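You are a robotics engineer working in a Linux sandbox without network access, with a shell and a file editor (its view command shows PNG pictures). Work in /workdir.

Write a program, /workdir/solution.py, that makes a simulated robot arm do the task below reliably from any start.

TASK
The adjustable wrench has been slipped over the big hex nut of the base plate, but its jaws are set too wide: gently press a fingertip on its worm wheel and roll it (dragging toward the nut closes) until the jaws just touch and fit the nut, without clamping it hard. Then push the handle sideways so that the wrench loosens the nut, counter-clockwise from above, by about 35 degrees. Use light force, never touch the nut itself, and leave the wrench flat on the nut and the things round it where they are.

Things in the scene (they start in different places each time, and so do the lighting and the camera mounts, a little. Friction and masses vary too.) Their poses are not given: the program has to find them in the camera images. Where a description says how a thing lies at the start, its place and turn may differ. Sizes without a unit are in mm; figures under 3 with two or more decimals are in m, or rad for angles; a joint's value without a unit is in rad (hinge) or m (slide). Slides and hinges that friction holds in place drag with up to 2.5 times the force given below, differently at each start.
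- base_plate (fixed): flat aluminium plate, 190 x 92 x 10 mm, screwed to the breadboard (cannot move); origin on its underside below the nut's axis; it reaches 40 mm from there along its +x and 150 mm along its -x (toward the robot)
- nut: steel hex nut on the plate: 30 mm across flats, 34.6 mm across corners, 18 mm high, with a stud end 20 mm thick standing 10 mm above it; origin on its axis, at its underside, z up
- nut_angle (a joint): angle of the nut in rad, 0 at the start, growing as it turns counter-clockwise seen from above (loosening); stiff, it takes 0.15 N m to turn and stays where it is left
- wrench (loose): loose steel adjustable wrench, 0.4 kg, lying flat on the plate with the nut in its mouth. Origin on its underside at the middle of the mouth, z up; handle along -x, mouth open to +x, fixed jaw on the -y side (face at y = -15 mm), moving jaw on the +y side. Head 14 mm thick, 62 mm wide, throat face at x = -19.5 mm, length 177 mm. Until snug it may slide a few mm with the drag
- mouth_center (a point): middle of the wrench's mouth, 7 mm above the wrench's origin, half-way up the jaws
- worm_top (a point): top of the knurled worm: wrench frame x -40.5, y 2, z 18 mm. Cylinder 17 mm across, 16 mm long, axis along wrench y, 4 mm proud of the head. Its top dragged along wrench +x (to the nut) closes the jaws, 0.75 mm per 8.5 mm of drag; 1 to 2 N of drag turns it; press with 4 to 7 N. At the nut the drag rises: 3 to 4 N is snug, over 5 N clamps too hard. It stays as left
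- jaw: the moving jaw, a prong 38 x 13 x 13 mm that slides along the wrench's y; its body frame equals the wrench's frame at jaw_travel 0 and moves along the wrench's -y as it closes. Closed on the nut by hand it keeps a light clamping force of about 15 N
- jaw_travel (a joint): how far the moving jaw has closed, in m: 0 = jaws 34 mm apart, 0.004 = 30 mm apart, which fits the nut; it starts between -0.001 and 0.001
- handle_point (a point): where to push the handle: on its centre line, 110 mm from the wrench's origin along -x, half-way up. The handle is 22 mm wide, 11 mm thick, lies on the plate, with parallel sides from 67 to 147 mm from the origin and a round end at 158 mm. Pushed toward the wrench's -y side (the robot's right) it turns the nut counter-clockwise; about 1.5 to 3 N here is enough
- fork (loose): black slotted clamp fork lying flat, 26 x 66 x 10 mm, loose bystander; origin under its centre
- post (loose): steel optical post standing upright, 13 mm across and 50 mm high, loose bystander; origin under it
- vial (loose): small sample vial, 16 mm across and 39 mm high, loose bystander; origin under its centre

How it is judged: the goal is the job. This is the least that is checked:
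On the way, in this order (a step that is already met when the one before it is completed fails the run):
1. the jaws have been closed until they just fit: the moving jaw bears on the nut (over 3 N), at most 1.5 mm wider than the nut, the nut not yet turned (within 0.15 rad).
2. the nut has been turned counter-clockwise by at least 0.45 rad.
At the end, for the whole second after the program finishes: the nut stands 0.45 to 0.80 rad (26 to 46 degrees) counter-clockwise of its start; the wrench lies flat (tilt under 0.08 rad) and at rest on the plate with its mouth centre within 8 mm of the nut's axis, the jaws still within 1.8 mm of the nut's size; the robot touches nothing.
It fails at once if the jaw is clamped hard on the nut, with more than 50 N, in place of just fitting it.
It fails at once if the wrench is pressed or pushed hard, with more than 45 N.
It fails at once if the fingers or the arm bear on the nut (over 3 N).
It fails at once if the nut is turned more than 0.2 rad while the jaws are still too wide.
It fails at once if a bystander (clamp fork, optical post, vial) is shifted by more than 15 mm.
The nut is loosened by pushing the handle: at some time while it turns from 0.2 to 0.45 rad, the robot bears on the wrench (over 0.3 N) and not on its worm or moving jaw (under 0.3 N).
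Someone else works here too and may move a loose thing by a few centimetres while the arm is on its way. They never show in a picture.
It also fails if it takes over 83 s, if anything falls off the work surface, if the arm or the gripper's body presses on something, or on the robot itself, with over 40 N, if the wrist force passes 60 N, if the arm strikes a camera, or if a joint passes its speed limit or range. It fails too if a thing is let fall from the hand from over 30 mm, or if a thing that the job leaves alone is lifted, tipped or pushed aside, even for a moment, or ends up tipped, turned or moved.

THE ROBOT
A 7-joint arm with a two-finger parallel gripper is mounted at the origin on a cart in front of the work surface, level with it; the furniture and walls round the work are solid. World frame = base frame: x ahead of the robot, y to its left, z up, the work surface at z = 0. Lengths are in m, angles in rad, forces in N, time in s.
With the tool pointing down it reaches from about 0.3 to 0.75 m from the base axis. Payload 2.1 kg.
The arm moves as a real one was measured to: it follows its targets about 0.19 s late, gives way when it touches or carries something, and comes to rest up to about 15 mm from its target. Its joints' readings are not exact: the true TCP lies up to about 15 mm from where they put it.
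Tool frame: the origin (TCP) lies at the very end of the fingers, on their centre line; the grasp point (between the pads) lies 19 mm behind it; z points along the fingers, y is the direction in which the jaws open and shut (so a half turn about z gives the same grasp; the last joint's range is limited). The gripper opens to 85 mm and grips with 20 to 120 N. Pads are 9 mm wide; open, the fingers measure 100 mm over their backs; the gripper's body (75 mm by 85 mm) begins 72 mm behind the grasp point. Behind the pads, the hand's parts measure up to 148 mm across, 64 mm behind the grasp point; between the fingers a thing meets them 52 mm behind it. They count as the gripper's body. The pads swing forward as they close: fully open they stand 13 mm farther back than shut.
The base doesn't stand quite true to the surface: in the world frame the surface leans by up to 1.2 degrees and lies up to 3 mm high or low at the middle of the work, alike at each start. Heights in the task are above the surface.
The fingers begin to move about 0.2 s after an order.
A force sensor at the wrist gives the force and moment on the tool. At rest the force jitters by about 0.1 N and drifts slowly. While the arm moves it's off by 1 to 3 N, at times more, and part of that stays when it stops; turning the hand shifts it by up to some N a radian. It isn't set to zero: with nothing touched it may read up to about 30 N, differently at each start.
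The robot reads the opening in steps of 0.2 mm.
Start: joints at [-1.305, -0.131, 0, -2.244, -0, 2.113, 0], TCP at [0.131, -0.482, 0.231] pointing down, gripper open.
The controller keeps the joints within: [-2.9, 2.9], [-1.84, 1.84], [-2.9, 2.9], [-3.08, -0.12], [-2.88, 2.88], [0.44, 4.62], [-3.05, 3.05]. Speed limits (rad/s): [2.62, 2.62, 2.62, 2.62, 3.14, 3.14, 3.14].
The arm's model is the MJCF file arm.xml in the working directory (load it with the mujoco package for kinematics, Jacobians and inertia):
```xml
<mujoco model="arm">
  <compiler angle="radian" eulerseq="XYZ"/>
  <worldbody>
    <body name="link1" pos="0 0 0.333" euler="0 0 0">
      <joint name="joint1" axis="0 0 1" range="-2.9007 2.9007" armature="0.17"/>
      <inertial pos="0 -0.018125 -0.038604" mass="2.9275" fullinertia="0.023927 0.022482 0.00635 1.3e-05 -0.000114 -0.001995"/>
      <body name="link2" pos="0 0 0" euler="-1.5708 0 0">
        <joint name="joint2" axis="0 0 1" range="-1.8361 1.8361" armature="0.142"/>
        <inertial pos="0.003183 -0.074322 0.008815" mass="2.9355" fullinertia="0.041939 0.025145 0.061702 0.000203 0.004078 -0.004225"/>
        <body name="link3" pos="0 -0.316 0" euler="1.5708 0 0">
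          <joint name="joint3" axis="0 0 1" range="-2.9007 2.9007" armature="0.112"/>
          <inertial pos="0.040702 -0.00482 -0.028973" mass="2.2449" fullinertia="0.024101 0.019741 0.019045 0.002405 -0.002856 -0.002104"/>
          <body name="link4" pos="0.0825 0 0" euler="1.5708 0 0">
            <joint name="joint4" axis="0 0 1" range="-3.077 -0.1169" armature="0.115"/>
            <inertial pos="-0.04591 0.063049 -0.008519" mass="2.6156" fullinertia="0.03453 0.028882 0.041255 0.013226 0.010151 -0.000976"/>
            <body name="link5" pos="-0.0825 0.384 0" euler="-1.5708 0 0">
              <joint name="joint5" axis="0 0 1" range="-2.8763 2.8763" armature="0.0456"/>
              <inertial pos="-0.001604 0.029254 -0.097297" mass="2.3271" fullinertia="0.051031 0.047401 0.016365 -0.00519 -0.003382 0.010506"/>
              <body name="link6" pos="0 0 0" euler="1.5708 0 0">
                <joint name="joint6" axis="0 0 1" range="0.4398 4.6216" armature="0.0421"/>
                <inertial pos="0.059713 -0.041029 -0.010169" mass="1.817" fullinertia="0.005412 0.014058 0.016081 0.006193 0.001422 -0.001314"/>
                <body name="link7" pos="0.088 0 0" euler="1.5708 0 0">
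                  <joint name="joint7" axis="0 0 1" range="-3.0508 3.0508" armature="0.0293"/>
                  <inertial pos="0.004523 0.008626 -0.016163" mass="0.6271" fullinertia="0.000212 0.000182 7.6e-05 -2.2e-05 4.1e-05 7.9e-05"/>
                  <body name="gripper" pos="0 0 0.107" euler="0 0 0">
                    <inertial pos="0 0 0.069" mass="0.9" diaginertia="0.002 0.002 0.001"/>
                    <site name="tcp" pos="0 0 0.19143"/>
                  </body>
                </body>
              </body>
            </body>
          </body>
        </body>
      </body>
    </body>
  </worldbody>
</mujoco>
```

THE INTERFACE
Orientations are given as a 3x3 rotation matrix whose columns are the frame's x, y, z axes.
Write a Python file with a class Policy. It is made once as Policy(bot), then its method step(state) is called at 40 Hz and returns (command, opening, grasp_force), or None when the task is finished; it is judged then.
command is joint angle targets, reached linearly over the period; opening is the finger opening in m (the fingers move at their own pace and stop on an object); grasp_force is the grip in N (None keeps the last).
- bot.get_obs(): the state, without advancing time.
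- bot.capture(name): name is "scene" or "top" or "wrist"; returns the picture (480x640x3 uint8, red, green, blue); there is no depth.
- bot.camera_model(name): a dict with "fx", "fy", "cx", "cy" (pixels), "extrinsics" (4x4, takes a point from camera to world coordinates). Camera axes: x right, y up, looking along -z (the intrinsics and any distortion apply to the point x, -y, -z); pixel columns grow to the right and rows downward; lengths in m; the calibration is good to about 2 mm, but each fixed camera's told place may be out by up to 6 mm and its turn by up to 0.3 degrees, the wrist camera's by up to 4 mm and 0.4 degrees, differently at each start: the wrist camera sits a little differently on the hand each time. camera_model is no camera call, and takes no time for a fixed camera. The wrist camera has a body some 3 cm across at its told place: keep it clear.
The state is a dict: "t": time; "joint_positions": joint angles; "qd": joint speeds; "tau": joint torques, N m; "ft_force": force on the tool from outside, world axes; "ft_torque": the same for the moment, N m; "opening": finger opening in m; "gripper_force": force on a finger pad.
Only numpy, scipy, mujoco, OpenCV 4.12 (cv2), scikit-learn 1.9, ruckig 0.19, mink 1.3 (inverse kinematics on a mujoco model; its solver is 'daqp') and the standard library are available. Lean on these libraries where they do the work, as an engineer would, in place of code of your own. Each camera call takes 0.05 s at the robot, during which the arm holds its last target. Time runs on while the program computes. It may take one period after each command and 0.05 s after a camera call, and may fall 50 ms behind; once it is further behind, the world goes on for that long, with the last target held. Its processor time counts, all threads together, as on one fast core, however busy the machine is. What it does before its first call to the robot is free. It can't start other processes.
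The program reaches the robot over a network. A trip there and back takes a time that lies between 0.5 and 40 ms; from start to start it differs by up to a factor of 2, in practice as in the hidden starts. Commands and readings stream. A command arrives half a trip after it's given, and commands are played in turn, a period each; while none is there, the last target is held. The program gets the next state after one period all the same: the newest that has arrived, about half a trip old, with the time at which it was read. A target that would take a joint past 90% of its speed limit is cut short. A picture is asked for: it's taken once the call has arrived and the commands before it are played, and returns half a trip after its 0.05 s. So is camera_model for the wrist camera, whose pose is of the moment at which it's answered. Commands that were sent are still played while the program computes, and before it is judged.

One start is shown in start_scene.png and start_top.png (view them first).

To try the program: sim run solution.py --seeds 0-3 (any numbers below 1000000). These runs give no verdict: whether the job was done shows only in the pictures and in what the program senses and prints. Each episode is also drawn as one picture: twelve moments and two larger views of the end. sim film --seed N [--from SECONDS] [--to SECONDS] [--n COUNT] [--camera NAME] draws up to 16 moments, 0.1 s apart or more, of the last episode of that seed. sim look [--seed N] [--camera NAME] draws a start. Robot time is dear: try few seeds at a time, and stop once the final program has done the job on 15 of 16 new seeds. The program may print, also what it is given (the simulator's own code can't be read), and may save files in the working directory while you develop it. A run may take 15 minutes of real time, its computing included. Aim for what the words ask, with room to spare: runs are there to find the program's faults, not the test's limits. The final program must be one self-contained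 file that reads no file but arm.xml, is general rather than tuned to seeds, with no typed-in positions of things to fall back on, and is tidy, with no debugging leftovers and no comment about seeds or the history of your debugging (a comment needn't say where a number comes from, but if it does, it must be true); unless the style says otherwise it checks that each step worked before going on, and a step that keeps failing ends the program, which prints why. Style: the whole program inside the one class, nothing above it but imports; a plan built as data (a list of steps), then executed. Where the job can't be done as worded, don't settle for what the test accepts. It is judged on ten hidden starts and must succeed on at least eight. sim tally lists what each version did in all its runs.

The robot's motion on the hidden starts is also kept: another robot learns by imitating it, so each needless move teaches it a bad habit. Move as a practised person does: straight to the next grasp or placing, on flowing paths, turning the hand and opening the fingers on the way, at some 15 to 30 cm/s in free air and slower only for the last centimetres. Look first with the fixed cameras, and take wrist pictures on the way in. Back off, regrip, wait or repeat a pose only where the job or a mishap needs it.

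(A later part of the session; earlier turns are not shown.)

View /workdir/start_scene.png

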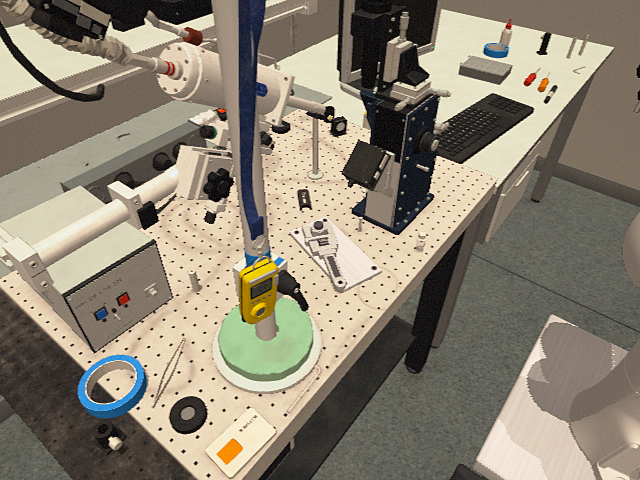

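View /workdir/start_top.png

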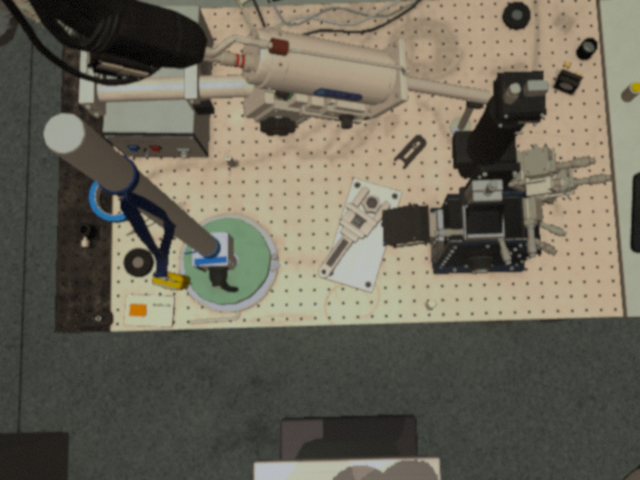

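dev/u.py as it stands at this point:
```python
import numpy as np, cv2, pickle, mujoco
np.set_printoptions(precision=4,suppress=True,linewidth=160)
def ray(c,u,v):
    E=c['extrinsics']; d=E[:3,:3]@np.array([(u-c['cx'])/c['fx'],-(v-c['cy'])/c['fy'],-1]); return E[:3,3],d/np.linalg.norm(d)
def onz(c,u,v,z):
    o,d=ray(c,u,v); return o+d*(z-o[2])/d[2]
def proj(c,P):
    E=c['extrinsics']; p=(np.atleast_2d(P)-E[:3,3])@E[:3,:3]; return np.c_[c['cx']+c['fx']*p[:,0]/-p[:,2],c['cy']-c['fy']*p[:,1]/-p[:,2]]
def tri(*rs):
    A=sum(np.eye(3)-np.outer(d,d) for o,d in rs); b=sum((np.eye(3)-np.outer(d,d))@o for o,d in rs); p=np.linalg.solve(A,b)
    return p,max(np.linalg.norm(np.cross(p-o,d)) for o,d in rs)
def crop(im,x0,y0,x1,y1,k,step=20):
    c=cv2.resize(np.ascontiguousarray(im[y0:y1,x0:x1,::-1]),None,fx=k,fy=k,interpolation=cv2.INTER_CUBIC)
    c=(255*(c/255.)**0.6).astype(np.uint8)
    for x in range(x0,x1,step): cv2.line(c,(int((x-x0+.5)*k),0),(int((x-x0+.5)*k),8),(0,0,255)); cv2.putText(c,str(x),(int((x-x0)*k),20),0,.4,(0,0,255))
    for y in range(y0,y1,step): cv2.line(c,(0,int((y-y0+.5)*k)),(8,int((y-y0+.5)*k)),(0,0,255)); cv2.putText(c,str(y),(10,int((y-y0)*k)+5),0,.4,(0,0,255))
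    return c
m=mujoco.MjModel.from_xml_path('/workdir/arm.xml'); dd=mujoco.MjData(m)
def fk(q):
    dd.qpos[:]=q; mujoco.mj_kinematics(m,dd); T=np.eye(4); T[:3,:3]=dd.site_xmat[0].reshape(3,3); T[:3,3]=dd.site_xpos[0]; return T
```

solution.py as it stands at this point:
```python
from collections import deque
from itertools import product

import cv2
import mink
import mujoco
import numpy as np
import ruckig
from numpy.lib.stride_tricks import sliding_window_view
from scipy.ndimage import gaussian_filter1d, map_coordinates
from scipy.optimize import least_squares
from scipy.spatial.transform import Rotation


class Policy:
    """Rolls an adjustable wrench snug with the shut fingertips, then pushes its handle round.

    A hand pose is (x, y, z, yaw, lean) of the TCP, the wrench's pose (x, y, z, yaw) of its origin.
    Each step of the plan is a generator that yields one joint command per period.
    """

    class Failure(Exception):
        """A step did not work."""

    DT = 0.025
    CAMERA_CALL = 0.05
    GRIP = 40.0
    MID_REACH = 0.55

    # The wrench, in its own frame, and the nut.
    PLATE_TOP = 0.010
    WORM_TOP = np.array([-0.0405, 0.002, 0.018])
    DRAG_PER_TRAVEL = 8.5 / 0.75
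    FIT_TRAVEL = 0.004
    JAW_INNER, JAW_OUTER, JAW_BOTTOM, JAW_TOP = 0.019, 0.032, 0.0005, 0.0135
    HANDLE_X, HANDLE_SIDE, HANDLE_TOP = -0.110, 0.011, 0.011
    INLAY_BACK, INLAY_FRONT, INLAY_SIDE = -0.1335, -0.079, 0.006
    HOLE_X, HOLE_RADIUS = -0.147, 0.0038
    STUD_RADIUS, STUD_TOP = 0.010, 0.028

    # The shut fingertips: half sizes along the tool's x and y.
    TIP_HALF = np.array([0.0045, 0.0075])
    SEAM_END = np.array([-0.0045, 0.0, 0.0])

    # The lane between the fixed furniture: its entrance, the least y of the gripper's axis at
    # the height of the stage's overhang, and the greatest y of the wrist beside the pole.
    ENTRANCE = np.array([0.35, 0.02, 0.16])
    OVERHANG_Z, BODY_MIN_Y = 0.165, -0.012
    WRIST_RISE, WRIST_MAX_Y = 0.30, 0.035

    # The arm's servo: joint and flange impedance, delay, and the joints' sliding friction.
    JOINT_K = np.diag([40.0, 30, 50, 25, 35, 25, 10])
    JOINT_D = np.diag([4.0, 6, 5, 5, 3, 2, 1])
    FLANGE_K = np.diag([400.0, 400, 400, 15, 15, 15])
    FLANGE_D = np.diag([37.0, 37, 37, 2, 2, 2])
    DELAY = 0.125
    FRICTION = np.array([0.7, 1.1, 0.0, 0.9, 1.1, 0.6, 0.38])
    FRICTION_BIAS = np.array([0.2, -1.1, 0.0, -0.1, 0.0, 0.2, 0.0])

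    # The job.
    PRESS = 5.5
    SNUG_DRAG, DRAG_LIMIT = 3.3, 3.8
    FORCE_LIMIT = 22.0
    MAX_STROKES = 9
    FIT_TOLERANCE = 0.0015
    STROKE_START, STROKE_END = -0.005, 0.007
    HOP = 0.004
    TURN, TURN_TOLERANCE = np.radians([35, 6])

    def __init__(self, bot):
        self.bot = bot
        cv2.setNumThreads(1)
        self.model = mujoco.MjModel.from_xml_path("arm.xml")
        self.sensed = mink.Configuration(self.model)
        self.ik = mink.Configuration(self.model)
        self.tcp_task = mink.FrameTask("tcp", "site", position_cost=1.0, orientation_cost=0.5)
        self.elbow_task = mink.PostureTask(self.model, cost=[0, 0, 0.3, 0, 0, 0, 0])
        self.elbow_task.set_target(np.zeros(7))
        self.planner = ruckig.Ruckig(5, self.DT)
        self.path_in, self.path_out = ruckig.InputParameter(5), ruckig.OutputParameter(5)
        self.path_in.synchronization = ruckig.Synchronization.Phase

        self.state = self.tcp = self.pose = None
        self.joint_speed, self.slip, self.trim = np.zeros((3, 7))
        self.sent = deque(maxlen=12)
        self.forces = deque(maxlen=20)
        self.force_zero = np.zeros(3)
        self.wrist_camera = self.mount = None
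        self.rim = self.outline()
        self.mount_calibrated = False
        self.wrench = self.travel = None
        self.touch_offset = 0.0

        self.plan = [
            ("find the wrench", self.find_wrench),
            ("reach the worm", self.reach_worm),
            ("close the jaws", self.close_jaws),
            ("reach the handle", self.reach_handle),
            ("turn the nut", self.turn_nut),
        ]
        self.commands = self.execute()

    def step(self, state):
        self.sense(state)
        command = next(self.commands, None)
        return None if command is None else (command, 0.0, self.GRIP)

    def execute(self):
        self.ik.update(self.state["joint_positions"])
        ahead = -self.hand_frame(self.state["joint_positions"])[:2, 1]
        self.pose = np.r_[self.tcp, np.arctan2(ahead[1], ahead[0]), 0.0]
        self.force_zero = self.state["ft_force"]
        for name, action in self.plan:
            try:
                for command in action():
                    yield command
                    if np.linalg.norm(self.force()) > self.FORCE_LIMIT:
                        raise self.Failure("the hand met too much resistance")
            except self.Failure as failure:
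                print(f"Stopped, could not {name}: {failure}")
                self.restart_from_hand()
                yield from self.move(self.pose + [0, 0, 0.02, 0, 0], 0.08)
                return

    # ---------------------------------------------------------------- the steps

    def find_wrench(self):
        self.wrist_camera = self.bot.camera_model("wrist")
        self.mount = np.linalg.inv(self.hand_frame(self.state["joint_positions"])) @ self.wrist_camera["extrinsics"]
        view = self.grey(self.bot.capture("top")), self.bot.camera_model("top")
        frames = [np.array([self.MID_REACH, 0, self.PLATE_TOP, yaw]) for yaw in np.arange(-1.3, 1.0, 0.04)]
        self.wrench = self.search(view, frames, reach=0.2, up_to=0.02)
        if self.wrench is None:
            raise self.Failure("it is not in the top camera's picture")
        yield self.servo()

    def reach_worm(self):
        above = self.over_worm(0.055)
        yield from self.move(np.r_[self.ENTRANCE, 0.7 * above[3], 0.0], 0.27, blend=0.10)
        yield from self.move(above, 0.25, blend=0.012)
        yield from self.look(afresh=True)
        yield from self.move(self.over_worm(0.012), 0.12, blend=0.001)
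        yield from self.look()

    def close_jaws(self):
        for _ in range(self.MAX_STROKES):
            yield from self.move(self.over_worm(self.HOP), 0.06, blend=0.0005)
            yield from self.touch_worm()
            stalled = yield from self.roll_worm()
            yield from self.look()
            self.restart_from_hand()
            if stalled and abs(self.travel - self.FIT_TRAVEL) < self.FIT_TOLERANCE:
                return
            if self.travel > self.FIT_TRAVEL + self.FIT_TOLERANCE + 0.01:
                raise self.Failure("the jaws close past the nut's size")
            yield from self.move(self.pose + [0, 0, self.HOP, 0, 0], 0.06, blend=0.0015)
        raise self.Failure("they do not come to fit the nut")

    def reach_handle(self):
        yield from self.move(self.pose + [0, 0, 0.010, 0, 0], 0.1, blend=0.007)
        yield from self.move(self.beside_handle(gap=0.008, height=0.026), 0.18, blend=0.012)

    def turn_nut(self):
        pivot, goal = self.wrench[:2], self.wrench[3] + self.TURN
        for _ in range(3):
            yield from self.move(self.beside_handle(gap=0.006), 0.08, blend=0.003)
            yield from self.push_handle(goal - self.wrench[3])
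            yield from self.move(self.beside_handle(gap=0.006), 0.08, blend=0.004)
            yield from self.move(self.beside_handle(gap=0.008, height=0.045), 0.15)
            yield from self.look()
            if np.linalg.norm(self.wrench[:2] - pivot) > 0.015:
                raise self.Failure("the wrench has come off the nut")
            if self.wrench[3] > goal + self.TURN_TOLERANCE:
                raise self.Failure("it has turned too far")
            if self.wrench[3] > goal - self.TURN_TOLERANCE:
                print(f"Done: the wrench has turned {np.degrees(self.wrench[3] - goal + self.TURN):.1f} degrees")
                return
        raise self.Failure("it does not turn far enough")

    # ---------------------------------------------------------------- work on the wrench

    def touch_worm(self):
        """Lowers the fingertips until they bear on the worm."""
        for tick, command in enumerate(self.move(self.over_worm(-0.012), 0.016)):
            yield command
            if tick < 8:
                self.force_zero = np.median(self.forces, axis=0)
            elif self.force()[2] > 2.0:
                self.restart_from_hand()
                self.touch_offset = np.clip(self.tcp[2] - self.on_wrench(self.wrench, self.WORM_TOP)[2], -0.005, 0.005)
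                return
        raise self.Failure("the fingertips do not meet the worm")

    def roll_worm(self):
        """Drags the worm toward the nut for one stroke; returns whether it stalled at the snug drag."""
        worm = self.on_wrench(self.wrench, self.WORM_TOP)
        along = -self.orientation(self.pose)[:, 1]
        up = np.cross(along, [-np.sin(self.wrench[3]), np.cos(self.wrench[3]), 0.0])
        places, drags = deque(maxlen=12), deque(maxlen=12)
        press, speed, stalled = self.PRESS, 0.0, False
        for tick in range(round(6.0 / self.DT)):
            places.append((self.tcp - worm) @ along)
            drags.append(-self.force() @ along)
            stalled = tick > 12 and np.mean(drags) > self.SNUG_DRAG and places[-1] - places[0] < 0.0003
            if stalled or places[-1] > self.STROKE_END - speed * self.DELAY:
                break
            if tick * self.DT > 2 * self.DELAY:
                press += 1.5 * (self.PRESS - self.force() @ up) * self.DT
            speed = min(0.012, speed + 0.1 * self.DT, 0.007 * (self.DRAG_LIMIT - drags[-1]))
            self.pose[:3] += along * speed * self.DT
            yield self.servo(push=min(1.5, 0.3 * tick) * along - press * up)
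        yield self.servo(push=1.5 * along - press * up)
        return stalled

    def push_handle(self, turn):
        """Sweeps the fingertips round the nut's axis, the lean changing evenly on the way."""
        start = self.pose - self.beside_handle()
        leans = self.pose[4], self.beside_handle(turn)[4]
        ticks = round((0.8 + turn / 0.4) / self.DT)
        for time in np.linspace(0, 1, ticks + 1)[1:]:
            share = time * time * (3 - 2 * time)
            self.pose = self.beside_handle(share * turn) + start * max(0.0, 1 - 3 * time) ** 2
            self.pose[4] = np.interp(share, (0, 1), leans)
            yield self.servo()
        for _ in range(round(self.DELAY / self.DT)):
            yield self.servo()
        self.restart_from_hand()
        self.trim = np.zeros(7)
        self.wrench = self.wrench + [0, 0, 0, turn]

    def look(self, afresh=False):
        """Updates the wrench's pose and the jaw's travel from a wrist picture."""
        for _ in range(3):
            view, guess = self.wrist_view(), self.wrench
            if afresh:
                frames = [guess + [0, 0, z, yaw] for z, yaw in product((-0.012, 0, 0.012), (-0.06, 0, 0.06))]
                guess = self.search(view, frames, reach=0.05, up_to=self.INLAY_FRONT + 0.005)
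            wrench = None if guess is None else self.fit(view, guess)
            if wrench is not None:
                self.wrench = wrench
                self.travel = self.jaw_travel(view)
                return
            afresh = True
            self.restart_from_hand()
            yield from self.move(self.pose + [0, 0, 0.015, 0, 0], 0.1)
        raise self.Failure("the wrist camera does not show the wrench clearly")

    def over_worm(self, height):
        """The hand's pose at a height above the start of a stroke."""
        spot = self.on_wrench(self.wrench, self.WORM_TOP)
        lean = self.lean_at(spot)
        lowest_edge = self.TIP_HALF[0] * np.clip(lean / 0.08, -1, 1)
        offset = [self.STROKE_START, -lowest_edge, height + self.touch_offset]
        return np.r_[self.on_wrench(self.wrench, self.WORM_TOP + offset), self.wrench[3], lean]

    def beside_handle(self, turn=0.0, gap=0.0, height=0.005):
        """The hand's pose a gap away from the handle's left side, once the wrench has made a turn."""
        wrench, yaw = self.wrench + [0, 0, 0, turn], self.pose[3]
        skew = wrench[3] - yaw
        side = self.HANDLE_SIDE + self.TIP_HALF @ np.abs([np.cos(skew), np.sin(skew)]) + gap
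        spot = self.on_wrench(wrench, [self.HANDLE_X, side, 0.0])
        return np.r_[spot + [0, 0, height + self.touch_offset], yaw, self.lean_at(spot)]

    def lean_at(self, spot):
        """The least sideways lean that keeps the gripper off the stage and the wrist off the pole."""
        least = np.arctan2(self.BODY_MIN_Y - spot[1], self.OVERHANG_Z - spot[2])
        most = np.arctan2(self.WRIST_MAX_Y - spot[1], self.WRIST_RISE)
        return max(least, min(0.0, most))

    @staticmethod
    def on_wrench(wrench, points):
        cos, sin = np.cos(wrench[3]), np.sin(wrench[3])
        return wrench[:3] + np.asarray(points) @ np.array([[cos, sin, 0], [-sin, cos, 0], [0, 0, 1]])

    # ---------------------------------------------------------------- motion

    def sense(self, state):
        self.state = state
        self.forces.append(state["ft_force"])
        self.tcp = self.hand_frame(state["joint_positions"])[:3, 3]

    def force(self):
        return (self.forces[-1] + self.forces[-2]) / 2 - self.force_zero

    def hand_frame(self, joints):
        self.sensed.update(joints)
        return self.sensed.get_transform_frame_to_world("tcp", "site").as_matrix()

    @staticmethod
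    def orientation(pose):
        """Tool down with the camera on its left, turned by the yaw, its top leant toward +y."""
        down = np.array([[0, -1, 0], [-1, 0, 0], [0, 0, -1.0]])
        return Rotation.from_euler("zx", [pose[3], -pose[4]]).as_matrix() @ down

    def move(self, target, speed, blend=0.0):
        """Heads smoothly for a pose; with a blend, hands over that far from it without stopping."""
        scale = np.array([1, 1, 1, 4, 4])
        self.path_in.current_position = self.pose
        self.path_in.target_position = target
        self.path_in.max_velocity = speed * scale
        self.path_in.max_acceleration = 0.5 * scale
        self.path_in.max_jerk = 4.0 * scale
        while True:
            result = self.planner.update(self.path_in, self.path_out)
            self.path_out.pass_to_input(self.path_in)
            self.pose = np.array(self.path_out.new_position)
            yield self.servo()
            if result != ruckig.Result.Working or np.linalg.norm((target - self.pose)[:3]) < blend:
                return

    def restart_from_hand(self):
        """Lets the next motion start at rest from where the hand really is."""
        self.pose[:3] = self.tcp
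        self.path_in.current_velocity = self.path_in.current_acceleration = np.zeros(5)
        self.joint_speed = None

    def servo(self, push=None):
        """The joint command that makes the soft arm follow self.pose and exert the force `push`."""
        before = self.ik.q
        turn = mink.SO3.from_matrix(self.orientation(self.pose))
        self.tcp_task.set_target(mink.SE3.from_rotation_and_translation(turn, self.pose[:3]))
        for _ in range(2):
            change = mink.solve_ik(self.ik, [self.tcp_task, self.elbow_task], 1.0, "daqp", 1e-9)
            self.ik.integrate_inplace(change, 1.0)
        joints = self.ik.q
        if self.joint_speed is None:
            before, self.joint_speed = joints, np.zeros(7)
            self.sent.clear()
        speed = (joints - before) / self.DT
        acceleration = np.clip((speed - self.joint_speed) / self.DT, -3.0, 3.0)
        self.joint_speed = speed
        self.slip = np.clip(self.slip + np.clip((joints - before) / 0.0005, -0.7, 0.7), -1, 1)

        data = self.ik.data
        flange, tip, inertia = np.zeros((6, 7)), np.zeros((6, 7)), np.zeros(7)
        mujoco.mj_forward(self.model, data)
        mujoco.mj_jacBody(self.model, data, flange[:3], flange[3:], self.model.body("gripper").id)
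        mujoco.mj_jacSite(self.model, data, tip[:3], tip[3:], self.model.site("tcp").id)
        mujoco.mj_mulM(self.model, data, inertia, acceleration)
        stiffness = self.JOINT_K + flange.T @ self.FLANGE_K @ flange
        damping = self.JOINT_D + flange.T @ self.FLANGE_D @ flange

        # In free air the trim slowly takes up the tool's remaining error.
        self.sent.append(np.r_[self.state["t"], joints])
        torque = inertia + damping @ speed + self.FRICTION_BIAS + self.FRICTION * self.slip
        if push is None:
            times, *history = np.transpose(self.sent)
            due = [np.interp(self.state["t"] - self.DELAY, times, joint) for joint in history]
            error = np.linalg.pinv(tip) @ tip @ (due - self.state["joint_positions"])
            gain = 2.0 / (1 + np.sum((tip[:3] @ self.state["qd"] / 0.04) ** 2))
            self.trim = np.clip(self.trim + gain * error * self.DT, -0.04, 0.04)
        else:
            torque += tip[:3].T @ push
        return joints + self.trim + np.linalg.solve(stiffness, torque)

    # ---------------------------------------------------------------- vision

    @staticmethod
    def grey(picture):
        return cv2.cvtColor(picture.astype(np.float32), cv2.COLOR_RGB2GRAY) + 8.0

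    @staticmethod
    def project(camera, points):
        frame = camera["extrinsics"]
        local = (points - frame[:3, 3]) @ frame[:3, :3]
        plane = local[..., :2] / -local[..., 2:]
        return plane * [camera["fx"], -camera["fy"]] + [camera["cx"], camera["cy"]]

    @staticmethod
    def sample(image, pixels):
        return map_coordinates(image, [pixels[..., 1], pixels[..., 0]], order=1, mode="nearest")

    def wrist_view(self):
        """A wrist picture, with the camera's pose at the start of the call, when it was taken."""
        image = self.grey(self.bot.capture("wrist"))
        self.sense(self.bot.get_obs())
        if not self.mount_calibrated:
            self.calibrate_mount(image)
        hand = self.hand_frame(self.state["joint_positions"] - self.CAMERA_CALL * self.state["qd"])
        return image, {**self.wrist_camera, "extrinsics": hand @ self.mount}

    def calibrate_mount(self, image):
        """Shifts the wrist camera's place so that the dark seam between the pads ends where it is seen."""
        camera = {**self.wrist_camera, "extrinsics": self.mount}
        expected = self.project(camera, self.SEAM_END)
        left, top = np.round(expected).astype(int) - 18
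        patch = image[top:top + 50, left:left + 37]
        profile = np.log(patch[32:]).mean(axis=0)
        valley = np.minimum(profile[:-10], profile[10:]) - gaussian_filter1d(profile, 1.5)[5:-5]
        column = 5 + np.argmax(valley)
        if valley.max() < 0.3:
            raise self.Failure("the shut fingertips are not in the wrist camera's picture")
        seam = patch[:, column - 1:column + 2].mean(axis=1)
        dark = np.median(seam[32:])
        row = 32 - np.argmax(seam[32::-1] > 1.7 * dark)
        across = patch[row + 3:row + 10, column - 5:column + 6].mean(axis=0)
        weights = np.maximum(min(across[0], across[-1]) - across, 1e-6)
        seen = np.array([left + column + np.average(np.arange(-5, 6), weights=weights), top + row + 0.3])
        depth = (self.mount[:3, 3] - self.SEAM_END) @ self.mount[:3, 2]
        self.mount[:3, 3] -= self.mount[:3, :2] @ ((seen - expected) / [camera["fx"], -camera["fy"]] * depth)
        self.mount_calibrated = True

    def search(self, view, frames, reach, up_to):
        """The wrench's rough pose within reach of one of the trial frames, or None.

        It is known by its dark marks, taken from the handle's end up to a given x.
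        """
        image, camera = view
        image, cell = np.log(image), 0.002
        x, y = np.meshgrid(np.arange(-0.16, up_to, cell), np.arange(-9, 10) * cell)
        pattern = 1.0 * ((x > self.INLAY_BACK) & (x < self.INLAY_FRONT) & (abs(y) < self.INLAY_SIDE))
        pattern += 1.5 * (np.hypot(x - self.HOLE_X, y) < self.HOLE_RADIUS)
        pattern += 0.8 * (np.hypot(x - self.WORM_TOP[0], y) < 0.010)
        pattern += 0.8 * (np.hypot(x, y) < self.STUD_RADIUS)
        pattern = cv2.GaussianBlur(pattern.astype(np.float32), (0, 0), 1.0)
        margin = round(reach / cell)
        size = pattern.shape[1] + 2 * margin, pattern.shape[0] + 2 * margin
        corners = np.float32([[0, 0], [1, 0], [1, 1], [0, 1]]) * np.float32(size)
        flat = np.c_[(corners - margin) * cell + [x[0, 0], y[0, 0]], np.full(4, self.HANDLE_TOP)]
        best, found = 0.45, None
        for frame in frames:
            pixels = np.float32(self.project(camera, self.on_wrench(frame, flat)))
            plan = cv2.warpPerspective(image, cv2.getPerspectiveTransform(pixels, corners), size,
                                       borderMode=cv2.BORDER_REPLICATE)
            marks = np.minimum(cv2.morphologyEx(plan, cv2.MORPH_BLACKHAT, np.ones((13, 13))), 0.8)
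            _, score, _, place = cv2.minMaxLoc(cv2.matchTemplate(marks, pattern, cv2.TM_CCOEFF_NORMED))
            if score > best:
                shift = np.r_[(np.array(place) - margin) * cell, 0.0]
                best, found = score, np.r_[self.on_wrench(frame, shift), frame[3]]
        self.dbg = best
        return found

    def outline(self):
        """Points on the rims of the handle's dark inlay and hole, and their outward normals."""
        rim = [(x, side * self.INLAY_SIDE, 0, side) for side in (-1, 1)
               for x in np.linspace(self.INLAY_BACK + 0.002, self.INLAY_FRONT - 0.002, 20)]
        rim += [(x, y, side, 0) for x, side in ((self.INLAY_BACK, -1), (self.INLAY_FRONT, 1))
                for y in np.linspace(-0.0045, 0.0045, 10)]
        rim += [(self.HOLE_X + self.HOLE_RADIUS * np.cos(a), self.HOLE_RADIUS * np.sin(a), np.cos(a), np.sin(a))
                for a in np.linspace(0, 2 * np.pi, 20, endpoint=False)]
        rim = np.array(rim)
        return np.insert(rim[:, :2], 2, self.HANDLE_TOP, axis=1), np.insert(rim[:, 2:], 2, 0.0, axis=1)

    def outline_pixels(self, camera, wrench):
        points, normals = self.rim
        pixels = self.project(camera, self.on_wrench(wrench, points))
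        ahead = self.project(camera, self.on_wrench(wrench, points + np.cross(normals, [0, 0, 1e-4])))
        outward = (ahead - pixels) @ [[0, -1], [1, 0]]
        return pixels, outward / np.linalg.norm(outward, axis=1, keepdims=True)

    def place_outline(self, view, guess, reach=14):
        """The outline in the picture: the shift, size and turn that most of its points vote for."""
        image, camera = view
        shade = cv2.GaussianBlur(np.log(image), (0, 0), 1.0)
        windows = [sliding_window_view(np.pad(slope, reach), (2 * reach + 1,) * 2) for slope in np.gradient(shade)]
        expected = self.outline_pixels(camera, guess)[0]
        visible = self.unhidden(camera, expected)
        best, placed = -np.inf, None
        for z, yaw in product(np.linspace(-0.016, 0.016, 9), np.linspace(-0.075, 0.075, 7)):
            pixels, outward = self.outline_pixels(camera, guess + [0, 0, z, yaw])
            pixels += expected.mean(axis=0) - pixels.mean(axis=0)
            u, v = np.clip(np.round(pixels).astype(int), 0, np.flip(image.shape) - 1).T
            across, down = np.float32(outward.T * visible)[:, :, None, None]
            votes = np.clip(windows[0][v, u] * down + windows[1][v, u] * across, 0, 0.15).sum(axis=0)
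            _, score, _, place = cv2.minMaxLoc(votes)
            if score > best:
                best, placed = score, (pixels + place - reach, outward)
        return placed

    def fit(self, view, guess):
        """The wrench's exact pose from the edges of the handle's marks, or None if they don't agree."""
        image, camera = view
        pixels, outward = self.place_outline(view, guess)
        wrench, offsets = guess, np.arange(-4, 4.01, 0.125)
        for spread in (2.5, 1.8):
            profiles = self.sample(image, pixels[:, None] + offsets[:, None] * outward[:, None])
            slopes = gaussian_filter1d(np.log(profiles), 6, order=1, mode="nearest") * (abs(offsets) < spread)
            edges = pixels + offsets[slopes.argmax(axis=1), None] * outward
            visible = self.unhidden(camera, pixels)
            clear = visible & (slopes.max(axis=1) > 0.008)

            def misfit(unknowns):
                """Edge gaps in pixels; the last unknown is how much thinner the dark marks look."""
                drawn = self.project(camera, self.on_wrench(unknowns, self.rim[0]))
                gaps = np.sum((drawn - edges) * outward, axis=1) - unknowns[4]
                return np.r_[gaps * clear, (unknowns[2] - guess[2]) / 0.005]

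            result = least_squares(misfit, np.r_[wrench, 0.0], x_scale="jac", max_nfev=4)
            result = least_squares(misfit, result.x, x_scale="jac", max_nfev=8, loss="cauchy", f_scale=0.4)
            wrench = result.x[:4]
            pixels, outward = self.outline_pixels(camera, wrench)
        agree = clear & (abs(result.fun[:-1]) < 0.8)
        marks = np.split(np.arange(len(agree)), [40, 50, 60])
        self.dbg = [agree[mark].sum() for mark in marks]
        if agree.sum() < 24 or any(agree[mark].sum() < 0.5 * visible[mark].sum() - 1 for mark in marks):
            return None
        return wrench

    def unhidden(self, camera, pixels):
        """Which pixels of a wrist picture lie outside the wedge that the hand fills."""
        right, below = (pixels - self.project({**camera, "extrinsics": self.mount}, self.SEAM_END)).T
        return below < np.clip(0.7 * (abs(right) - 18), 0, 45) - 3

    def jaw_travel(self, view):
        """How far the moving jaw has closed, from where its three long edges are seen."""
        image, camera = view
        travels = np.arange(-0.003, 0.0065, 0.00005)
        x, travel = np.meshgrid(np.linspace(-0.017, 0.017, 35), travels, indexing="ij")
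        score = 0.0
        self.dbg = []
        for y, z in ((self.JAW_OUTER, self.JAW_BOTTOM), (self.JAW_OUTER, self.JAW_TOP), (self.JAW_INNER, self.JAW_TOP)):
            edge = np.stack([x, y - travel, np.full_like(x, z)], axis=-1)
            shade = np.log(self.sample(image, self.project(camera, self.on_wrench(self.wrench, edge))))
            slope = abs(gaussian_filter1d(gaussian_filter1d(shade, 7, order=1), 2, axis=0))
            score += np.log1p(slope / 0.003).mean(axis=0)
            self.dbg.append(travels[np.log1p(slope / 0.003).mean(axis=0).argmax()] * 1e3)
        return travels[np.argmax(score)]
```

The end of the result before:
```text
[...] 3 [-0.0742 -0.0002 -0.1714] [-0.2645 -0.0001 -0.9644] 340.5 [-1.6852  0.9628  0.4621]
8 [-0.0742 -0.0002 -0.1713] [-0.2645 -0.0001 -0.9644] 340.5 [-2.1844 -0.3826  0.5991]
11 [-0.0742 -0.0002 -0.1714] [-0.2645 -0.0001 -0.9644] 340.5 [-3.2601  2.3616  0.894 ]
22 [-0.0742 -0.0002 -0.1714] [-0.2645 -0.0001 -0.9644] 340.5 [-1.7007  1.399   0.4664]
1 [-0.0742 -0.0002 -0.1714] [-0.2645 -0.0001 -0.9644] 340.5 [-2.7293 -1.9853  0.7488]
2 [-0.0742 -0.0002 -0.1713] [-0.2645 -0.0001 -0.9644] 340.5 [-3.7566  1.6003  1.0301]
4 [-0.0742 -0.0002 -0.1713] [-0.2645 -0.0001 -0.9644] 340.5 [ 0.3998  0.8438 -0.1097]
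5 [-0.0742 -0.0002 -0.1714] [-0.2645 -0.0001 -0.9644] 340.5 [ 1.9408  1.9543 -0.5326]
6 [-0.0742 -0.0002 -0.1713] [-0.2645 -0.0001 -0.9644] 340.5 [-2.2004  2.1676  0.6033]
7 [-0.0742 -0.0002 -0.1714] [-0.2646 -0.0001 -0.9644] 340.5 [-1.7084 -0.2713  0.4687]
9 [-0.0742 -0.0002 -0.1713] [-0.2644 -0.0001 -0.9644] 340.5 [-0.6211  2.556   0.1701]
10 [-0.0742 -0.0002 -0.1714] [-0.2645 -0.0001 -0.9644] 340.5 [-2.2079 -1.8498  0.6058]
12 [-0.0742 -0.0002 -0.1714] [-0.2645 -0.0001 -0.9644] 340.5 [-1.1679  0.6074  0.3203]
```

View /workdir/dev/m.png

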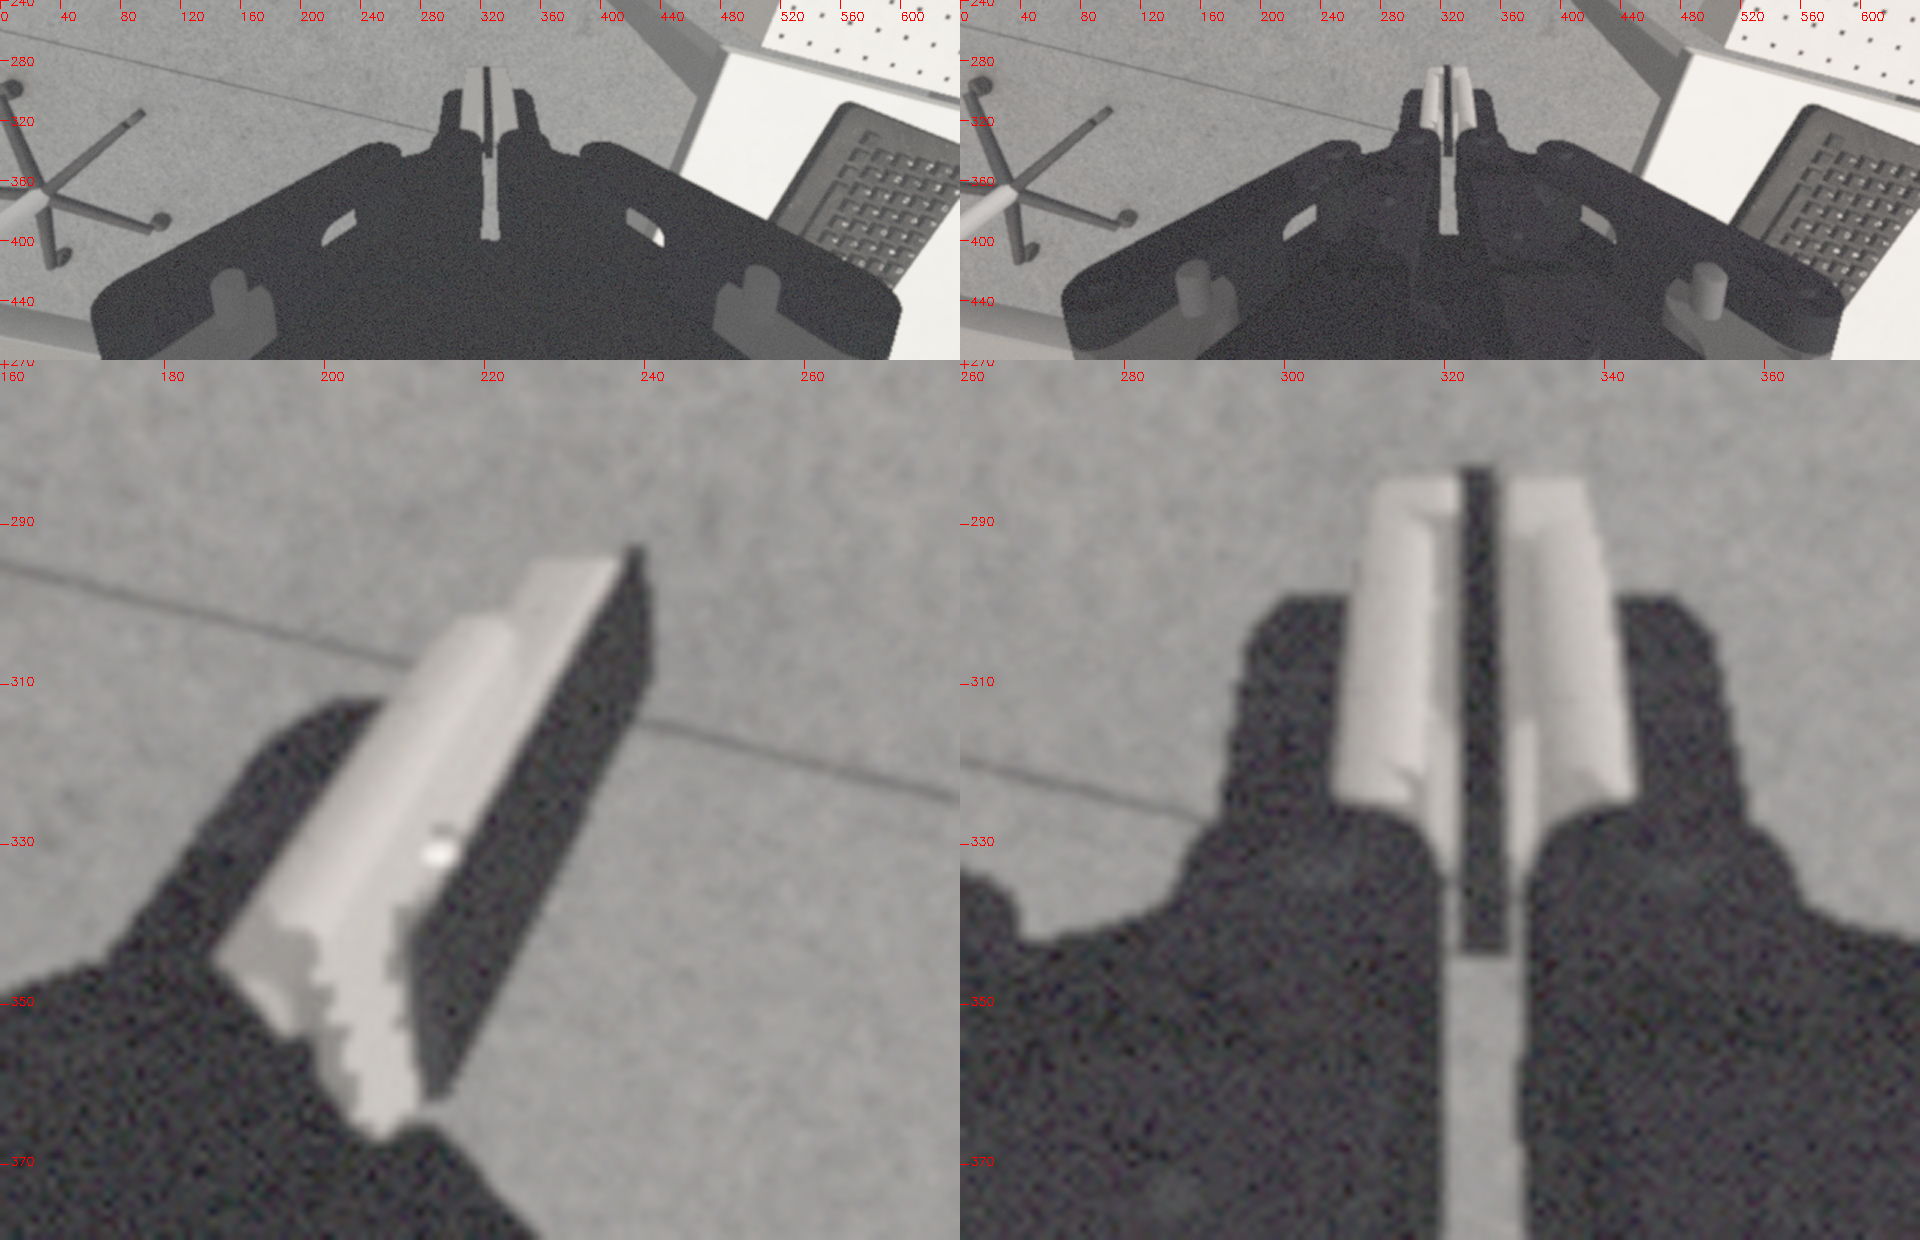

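```bash
cd /workdir; python - <<'E'
s=open('solution.py').read()
def cut(a,b,new):
    global s
    i=s.index(a);j=s.index(b,i);s=s[:i]+new+s[j:]
def rep(a,b):
    global s
    assert a in s,a
    s=s.replace(a,b)
cut('    @staticmethod\n    def on_wrench','    # ------','''    def on_wrench(self, wrench, points):
        """World positions of points given in the frame of a wrench that lies on the plate."""
        cos, sin = np.cos(wrench[2]), np.sin(wrench[2])
        local = np.asarray(points) @ [[cos, sin, 0], [-sin, cos, 0], [0, 0, 1]]
        local += np.r_[wrench[:2] - self.board_point[:2], self.PLATE_TOP]
        return self.board_point + local @ self.board_tilt.T

''')
cut('    def look(','    def over_worm','''    def look(self, rough=False):
        """Updates the board, the wrench and the jaw from a wrist picture; backs up if it is unclear."""
        for attempt in range(3):
            view, guess = self.wrist_view(), self.wrench
            if self.fit_board(view) or not rough:
                if rough or attempt:
                    frames = [guess + [0, 0, turn] for turn in np.linspace(-0.2, 0.2, 9)]
                    guess = self.search(view, frames, reach=0.05, up_to=self.INLAY_FRONT + 0.005)
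                exact = None if guess is None else self.fit(view, guess)
                if exact is not None:
                    self.wrench = exact
                    self.travel = self.jaw_travel(view)
                    return
                if rough and guess is not None:
                    self.wrench = guess
                    return
            self.restart_from_hand()
            yield from self.move(self.pose + [0, 0, 0.015, 0, 0], 0.1)
        raise self.Failure("the wrist camera does not show the wrench clearly")

''')
rep("afresh=True","rough=True")
rep("    def search(",'''    def fit_board(self, view):
        """Finds the breadboard's height and tilt from its grid of holes; returns whether it could."""
        image, camera = view
        dark = cv2.morphologyEx(cv2.GaussianBlur(np.log(image), (0, 0), 1.0), cv2.MORPH_BLACKHAT, np.ones((17, 17)))
        cores = (dark > 0.25) & (dark > 0.5 * cv2.dilate(dark, np.ones((11, 11))))
        _, _, boxes, spots = cv2.connectedComponentsWithStats(cores.astype(np.uint8))
        corner, size, area = boxes[:, :2], boxes[:, 2:4], boxes[:, 4]
        whole = np.all((corner > 0) & (corner + size < np.flip(image.shape)), axis=1)
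        spots = spots[whole & (area > 12) & (size.max(axis=1) < 17) & self.unhidden(camera, spots)]
        if len(spots) < self.MIN_HOLES:
            return False

        # Number the holes where their rays meet the plane known so far.
        lens = np.array([[camera["fx"], 0, camera["cx"]], [0, camera["fy"], camera["cy"]], [0, 0, 1]])
        axes, eye = camera["extrinsics"][:3, :3] * [1, -1, -1], camera["extrinsics"][:3, 3]
        rays = np.c_[spots, np.ones(len(spots))] @ np.linalg.inv(lens).T @ axes.T
        flat = rays @ self.board_tilt
        flat = (flat[:, 0] + 1j * flat[:, 1]) / flat[:, 2] * ((self.board_point - eye) @ self.board_tilt[:, 2])
        links = (flat[:, None] - flat).ravel() / self.HOLE_PITCH
        links = np.r_[links, 1j * links]
        links = links[abs(links - 1) < 0.15]
        if len(links) < self.MIN_HOLES:
            return False
        flat /= links.mean() * self.HOLE_PITCH
        cells = np.c_[flat.real, flat.imag]
        cells -= np.angle(np.exp(2j * np.pi * cells).sum(axis=0)) / (2 * np.pi)
        grid = np.c_[np.round(cells) * self.HOLE_PITCH, np.zeros(len(cells))]

        _, inliers = cv2.findHomography(grid[:, :2], spots, cv2.RANSAC, 1.0)
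        inliers = inliers.ravel() > 0
        if inliers.sum() < self.MIN_HOLES:
            return False
        _, turn, shift = cv2.solvePnP(grid[inliers], spots[inliers], lens, None)
        normal, point = axes @ cv2.Rodrigues(turn)[0][:, 2], eye + axes @ shift.ravel()
        self.dbg = len(spots), inliers.sum()
        if normal[2] < np.cos(0.08):
            return False
        height = point[2] - normal[:2] @ (self.wrench[:2] - point[:2]) / normal[2]
        self.board_point = np.r_[self.wrench[:2], height]
        self.board_tilt = Rotation.from_rotvec(np.cross([0, 0, 1], normal)).as_matrix()
        return True

    def search(''')
rep("    PLATE_TOP = 0.010\n","    HOLE_PITCH, MIN_HOLES = 0.025, 20\n    PLATE_TOP = 0.010\n")
rep("        self.touch_offset = 0.0\n","        self.board_point, self.board_tilt = np.zeros(3), np.eye(3)\n        self.touch_offset = 0.0\n")
rep("np.array([self.MID_REACH, 0, self.PLATE_TOP, yaw])","np.array([self.MID_REACH, 0, yaw])")
rep("np.r_[self.on_wrench(frame, shift), frame[3]]","np.r_[self.on_wrench(frame, shift)[:2], frame[2]]")
rep("wrench[3]","wrench[2]");rep("[0, 0, 0, turn]","[0, 0, turn]")
rep("for z, yaw in product(np.linspace(-0.016, 0.016, 9), np.linspace(-0.075, 0.075, 7)):","for turn in np.linspace(-0.16, 0.16, 17):")
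rep("guess + [0, 0, z, yaw])","guess + [0, 0, turn])");rep("reach=14","reach=20");rep("shift, size and turn","shift and turn")
rep("from itertools import product\n","")
rep('''                gaps = np.sum((drawn - edges) * outward, axis=1) - unknowns[4]
                return np.r_[gaps * clear, (unknowns[2] - guess[2]) / 0.005]''','''                return (np.sum((drawn - edges) * outward, axis=1) - unknowns[3]) * clear''')
rep("result.x[:4]","result.x[:3]");rep("result.fun[:-1]","result.fun")
rep("the wrench's pose (x, y, z, yaw) of its origin","the wrench's pose (x, y, yaw) on the plate")
open('solution.py','w').write(s)
E
mkdir -p dev/old; cp dev/s{0,3,8,11,22}.pkl dev/old
cat > dev/t2.py <<'E'
import sys,time; sys.path[:0]=['dev','.']
from u import *
from solution import Policy
for f in sys.argv[1:]:
  L,V=pickle.load(open(f,'rb'));P=Policy(None);print(f)
  for v in V:
    P.mount=v['mount'];P.wrench=(v['w'] if v.get('w') is not None else v['guess'])[[0,1,-1]];view=(P.grey(v['im']),v['cam']);t=time.process_time()
    ok=P.fit_board(view);d=P.dbg;w=P.fit(view,P.wrench);d2=P.dbg
    if w is None: print('none',d2);continue
    P.wrench=w;tr=P.jaw_travel(view)
    print(ok,np.array(d),'z %.1f'%(P.board_point[2]*1e3),np.degrees(P.board_tilt[:2,2]).round(2),w,np.array(d2),'%.2f'%(tr*1e3),np.array(P.dbg),'%.3f'%(time.process_time()-t))
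E
python dev/t2.py dev/old/*
```

```text
dev/old/s0.pkl
True [128 112] z 12.1 [-1.19  0.86] [ 0.6216 -0.0108 -0.0233] [40 10 10 20] 0.45 [ 1.   -1.8  -0.25] 0.029
True [94 85] z 11.5 [-1.17  0.81] [ 0.6215 -0.0099 -0.0215] [40 10 10 20] 0.40 [ 1.1  -1.85 -0.2 ] 0.024
True [88 79] z 12.0 [-1.14  0.79] [ 0.6239 -0.0099 -0.0225] [40  9 10 20] 1.50 [ 2.1  -1.05  0.7 ] 0.023
True [91 79] z 12.0 [-1.09  0.82] [ 0.6238 -0.0096 -0.0203] [40 10 10 20] 3.00 [3.6  0.35 2.15] 0.024
True [85 79] z 12.1 [-1.12  0.8 ] [ 0.6239 -0.0098 -0.0217] [40 10 10 20] 4.00 [4.65 1.3  3.15] 0.023
True [90 78] z 12.0 [-1.12  0.81] [ 0.624  -0.0094 -0.02  ] [40 10 10 20] 4.95 [4.95 1.65 3.45] 0.026
True [85 73] z 11.6 [-1.16  0.77] [ 0.623  -0.0076  0.5733] [28  0 10  0] 4.25 [ 5.45 -0.6   3.4 ] 0.023
dev/old/s11.pkl
none [np.int64(40), np.int64(10), np.int64(0), np.int64(11)]
True [88 77] z 7.8 [-1.76  1.04] [ 0.5875 -0.0505 -0.2988] [40 10 10 20] 1.45 [2.25 1.   0.2 ] 0.024
True [80 69] z 9.2 [-1.73  0.89] [ 0.5892 -0.0508 -0.3191] [40 10 10 20] 1.45 [ 2.1   0.85 -0.45] 0.037
True [91 71] z 9.2 [-1.75  0.87] [ 0.5891 -0.0515 -0.4285] [40 10 10 20] 1.60 [ 2.3   1.1  -0.25] 0.024
True [100  79] z 9.8 [-1.75  0.88] [ 0.5889 -0.0518 -0.4311] [40 10 10 20] 1.40 [ 2.    0.95 -0.45] 0.022
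True [90 71] z 9.2 [-1.68  0.96] [ 0.5892 -0.052  -0.4294] [40 10 10 20] 2.45 [ 3.25 -1.85  0.75] 0.023
True [95 75] z 9.3 [-1.71  0.91] [ 0.5892 -0.0515 -0.4262] [40 10 10 20] 2.55 [ 3.45 -1.75  0.85] 0.022
True [92 74] z 9.4 [-1.73  0.91] [ 0.5893 -0.0514 -0.4177] [40 10 10 20] 2.75 [ 3.6 -1.6  1. ] 0.021
True [90 73] z 9.2 [-1.73  0.9 ] [ 0.5892 -0.0513 -0.4065] [40 10 10 20] 2.80 [ 3.65 -1.55  1.05] 0.024
True [88 77] z 9.4 [-1.74  0.88] [ 0.5893 -0.0512 -0.3971] [40 10 10 20] 2.85 [ 3.7  -1.55  1.1 ] 0.022
True [88 74] z 9.3 [-1.72  0.89] [ 0.5894 -0.0512 -0.3917] [40 10 10 20] 3.00 [ 3.9 -1.4  1.3] 0.022
True [90 75] z 9.4 [-1.76  0.9 ] [ 0.5895 -0.051  -0.3799] [40 10 10 20] 3.05 [ 3.95 -1.35  1.35] 0.022
dev/old/s22.pkl
True [119  89] z 9.8 [-1.5   0.17] [0.6233 0.076  0.2273] [40 10 10 20] -0.50 [-0.55 -1.85 -0.7 ] 0.023
True [89 69] z 9.1 [-1.55  0.01] [0.6231 0.0767 0.2288] [40 10 10 20] -0.65 [-0.2 -2.  -1. ] 0.022
True [83 64] z 9.8 [-1.53  0.16] [0.6258 0.0771 0.2244] [40 10 10 20] 0.70 [ 0.85 -1.05  0.65] 0.022
True [84 62] z 9.8 [-1.54  0.26] [0.6259 0.0768 0.2228] [40 10 10 20] 1.55 [1.9  0.   1.05] 0.024
True [87 58] z 9.8 [-1.54  0.41] [0.6256 0.0769 0.2236] [40 10 10 20] 2.80 [3.25 1.25 2.35] 0.026
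True [83 59] z 9.7 [-1.59 -0.  ] [0.6255 0.0774 0.2296] [40 10 10 20] 4.40 [4.45 2.3  3.25] 0.024
True [82 60] z 9.8 [-1.56  0.27] [0.6256 0.0779 0.2179] [40 10 10 20] 4.75 [4.75 2.7  3.65] 0.024
True [83 69] z 9.5 [-1.5  0.5] [0.6237 0.0787 0.8088] [18  0 10  0] 4.70 [4.8  1.6  3.45] 0.022
dev/old/s3.pkl
True [128 112] z 13.5 [-1.34  0.82] [ 0.6455 -0.033  -0.3917] [40 10 10 20] 0.35 [ 0.85 -1.65 -0.2 ] 0.023
True [98 86] z 13.4 [-1.28  0.84] [ 0.6443 -0.0318 -0.3892] [39 10 10 20] 0.55 [ 1.25 -1.7   0.  ] 0.023
True [87 67] z 13.5 [-1.53  0.78] [ 0.6457 -0.0325 -0.3869] [40 10 10 19] 1.65 [ 2.   -1.4   0.65] 0.025
True [84 68] z 13.6 [-1.51  0.77] [ 0.6463 -0.0327 -0.3878] [40 10 10 20] 3.05 [ 3.15 -0.45  1.65] 0.023
True [85 74] z 13.9 [-1.22  0.9 ] [ 0.647  -0.0322 -0.3826] [40 10 10 20] 4.70 [4.55 0.95 3.1 ] 0.021
True [85 70] z 13.9 [-1.23  0.95] [ 0.647  -0.032  -0.3799] [40 10 10 20] 4.40 [4.65 1.1  3.25] 0.022
True [95 82] z 13.6 [-1.29  0.67] [ 0.6469 -0.0288  0.2142] [22  0 10  0] 4.15 [5.   0.25 3.75] 0.023
dev/old/s8.pkl
True [138 107] z 11.4 [-1.7   1.05] [ 0.5989 -0.0652 -0.7017] [40 10 10 20] -0.30 [ 0.1 -0.5 -0.9] 0.024
True [97 80] z 11.2 [-1.65  0.93] [ 0.5974 -0.0627 -0.6973] [40 10 10 20] 0.35 [ 0.55 -0.4  -1.25] 0.022
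True [87 62] z 11.4 [-1.91  0.9 ] [ 0.5984 -0.0641 -0.6963] [40 10 10 20] 0.85 [ 1.25  0.15 -0.7 ] 0.024
True [90 64] z 11.3 [-1.96  0.9 ] [ 0.5983 -0.0641 -0.6967] [40 10 10 20] 1.95 [ 2.3 -2.5  0.4] 0.023
True [93 65] z 11.4 [-1.95  0.87] [ 0.5986 -0.064  -0.6954] [40 10 10 20] 3.20 [ 3.7  -1.5   1.75] 0.024
True [93 65] z 11.4 [-1.96  0.88] [ 0.5988 -0.0636 -0.6903] [40 10 10 20] 4.25 [ 4.95 -0.4   2.95] 0.023
True [94 62] z 11.4 [-1.91  0.86] [ 0.599  -0.0632 -0.686 ] [40 10 10 20] 4.10 [5.4 0.  3.5] 0.024
True [93 78] z 12.5 [-1.48  0.98] [ 0.5995 -0.0607 -0.0951] [22  0 10  0] 4.60 [5.55 1.05 3.85] 0.022
```

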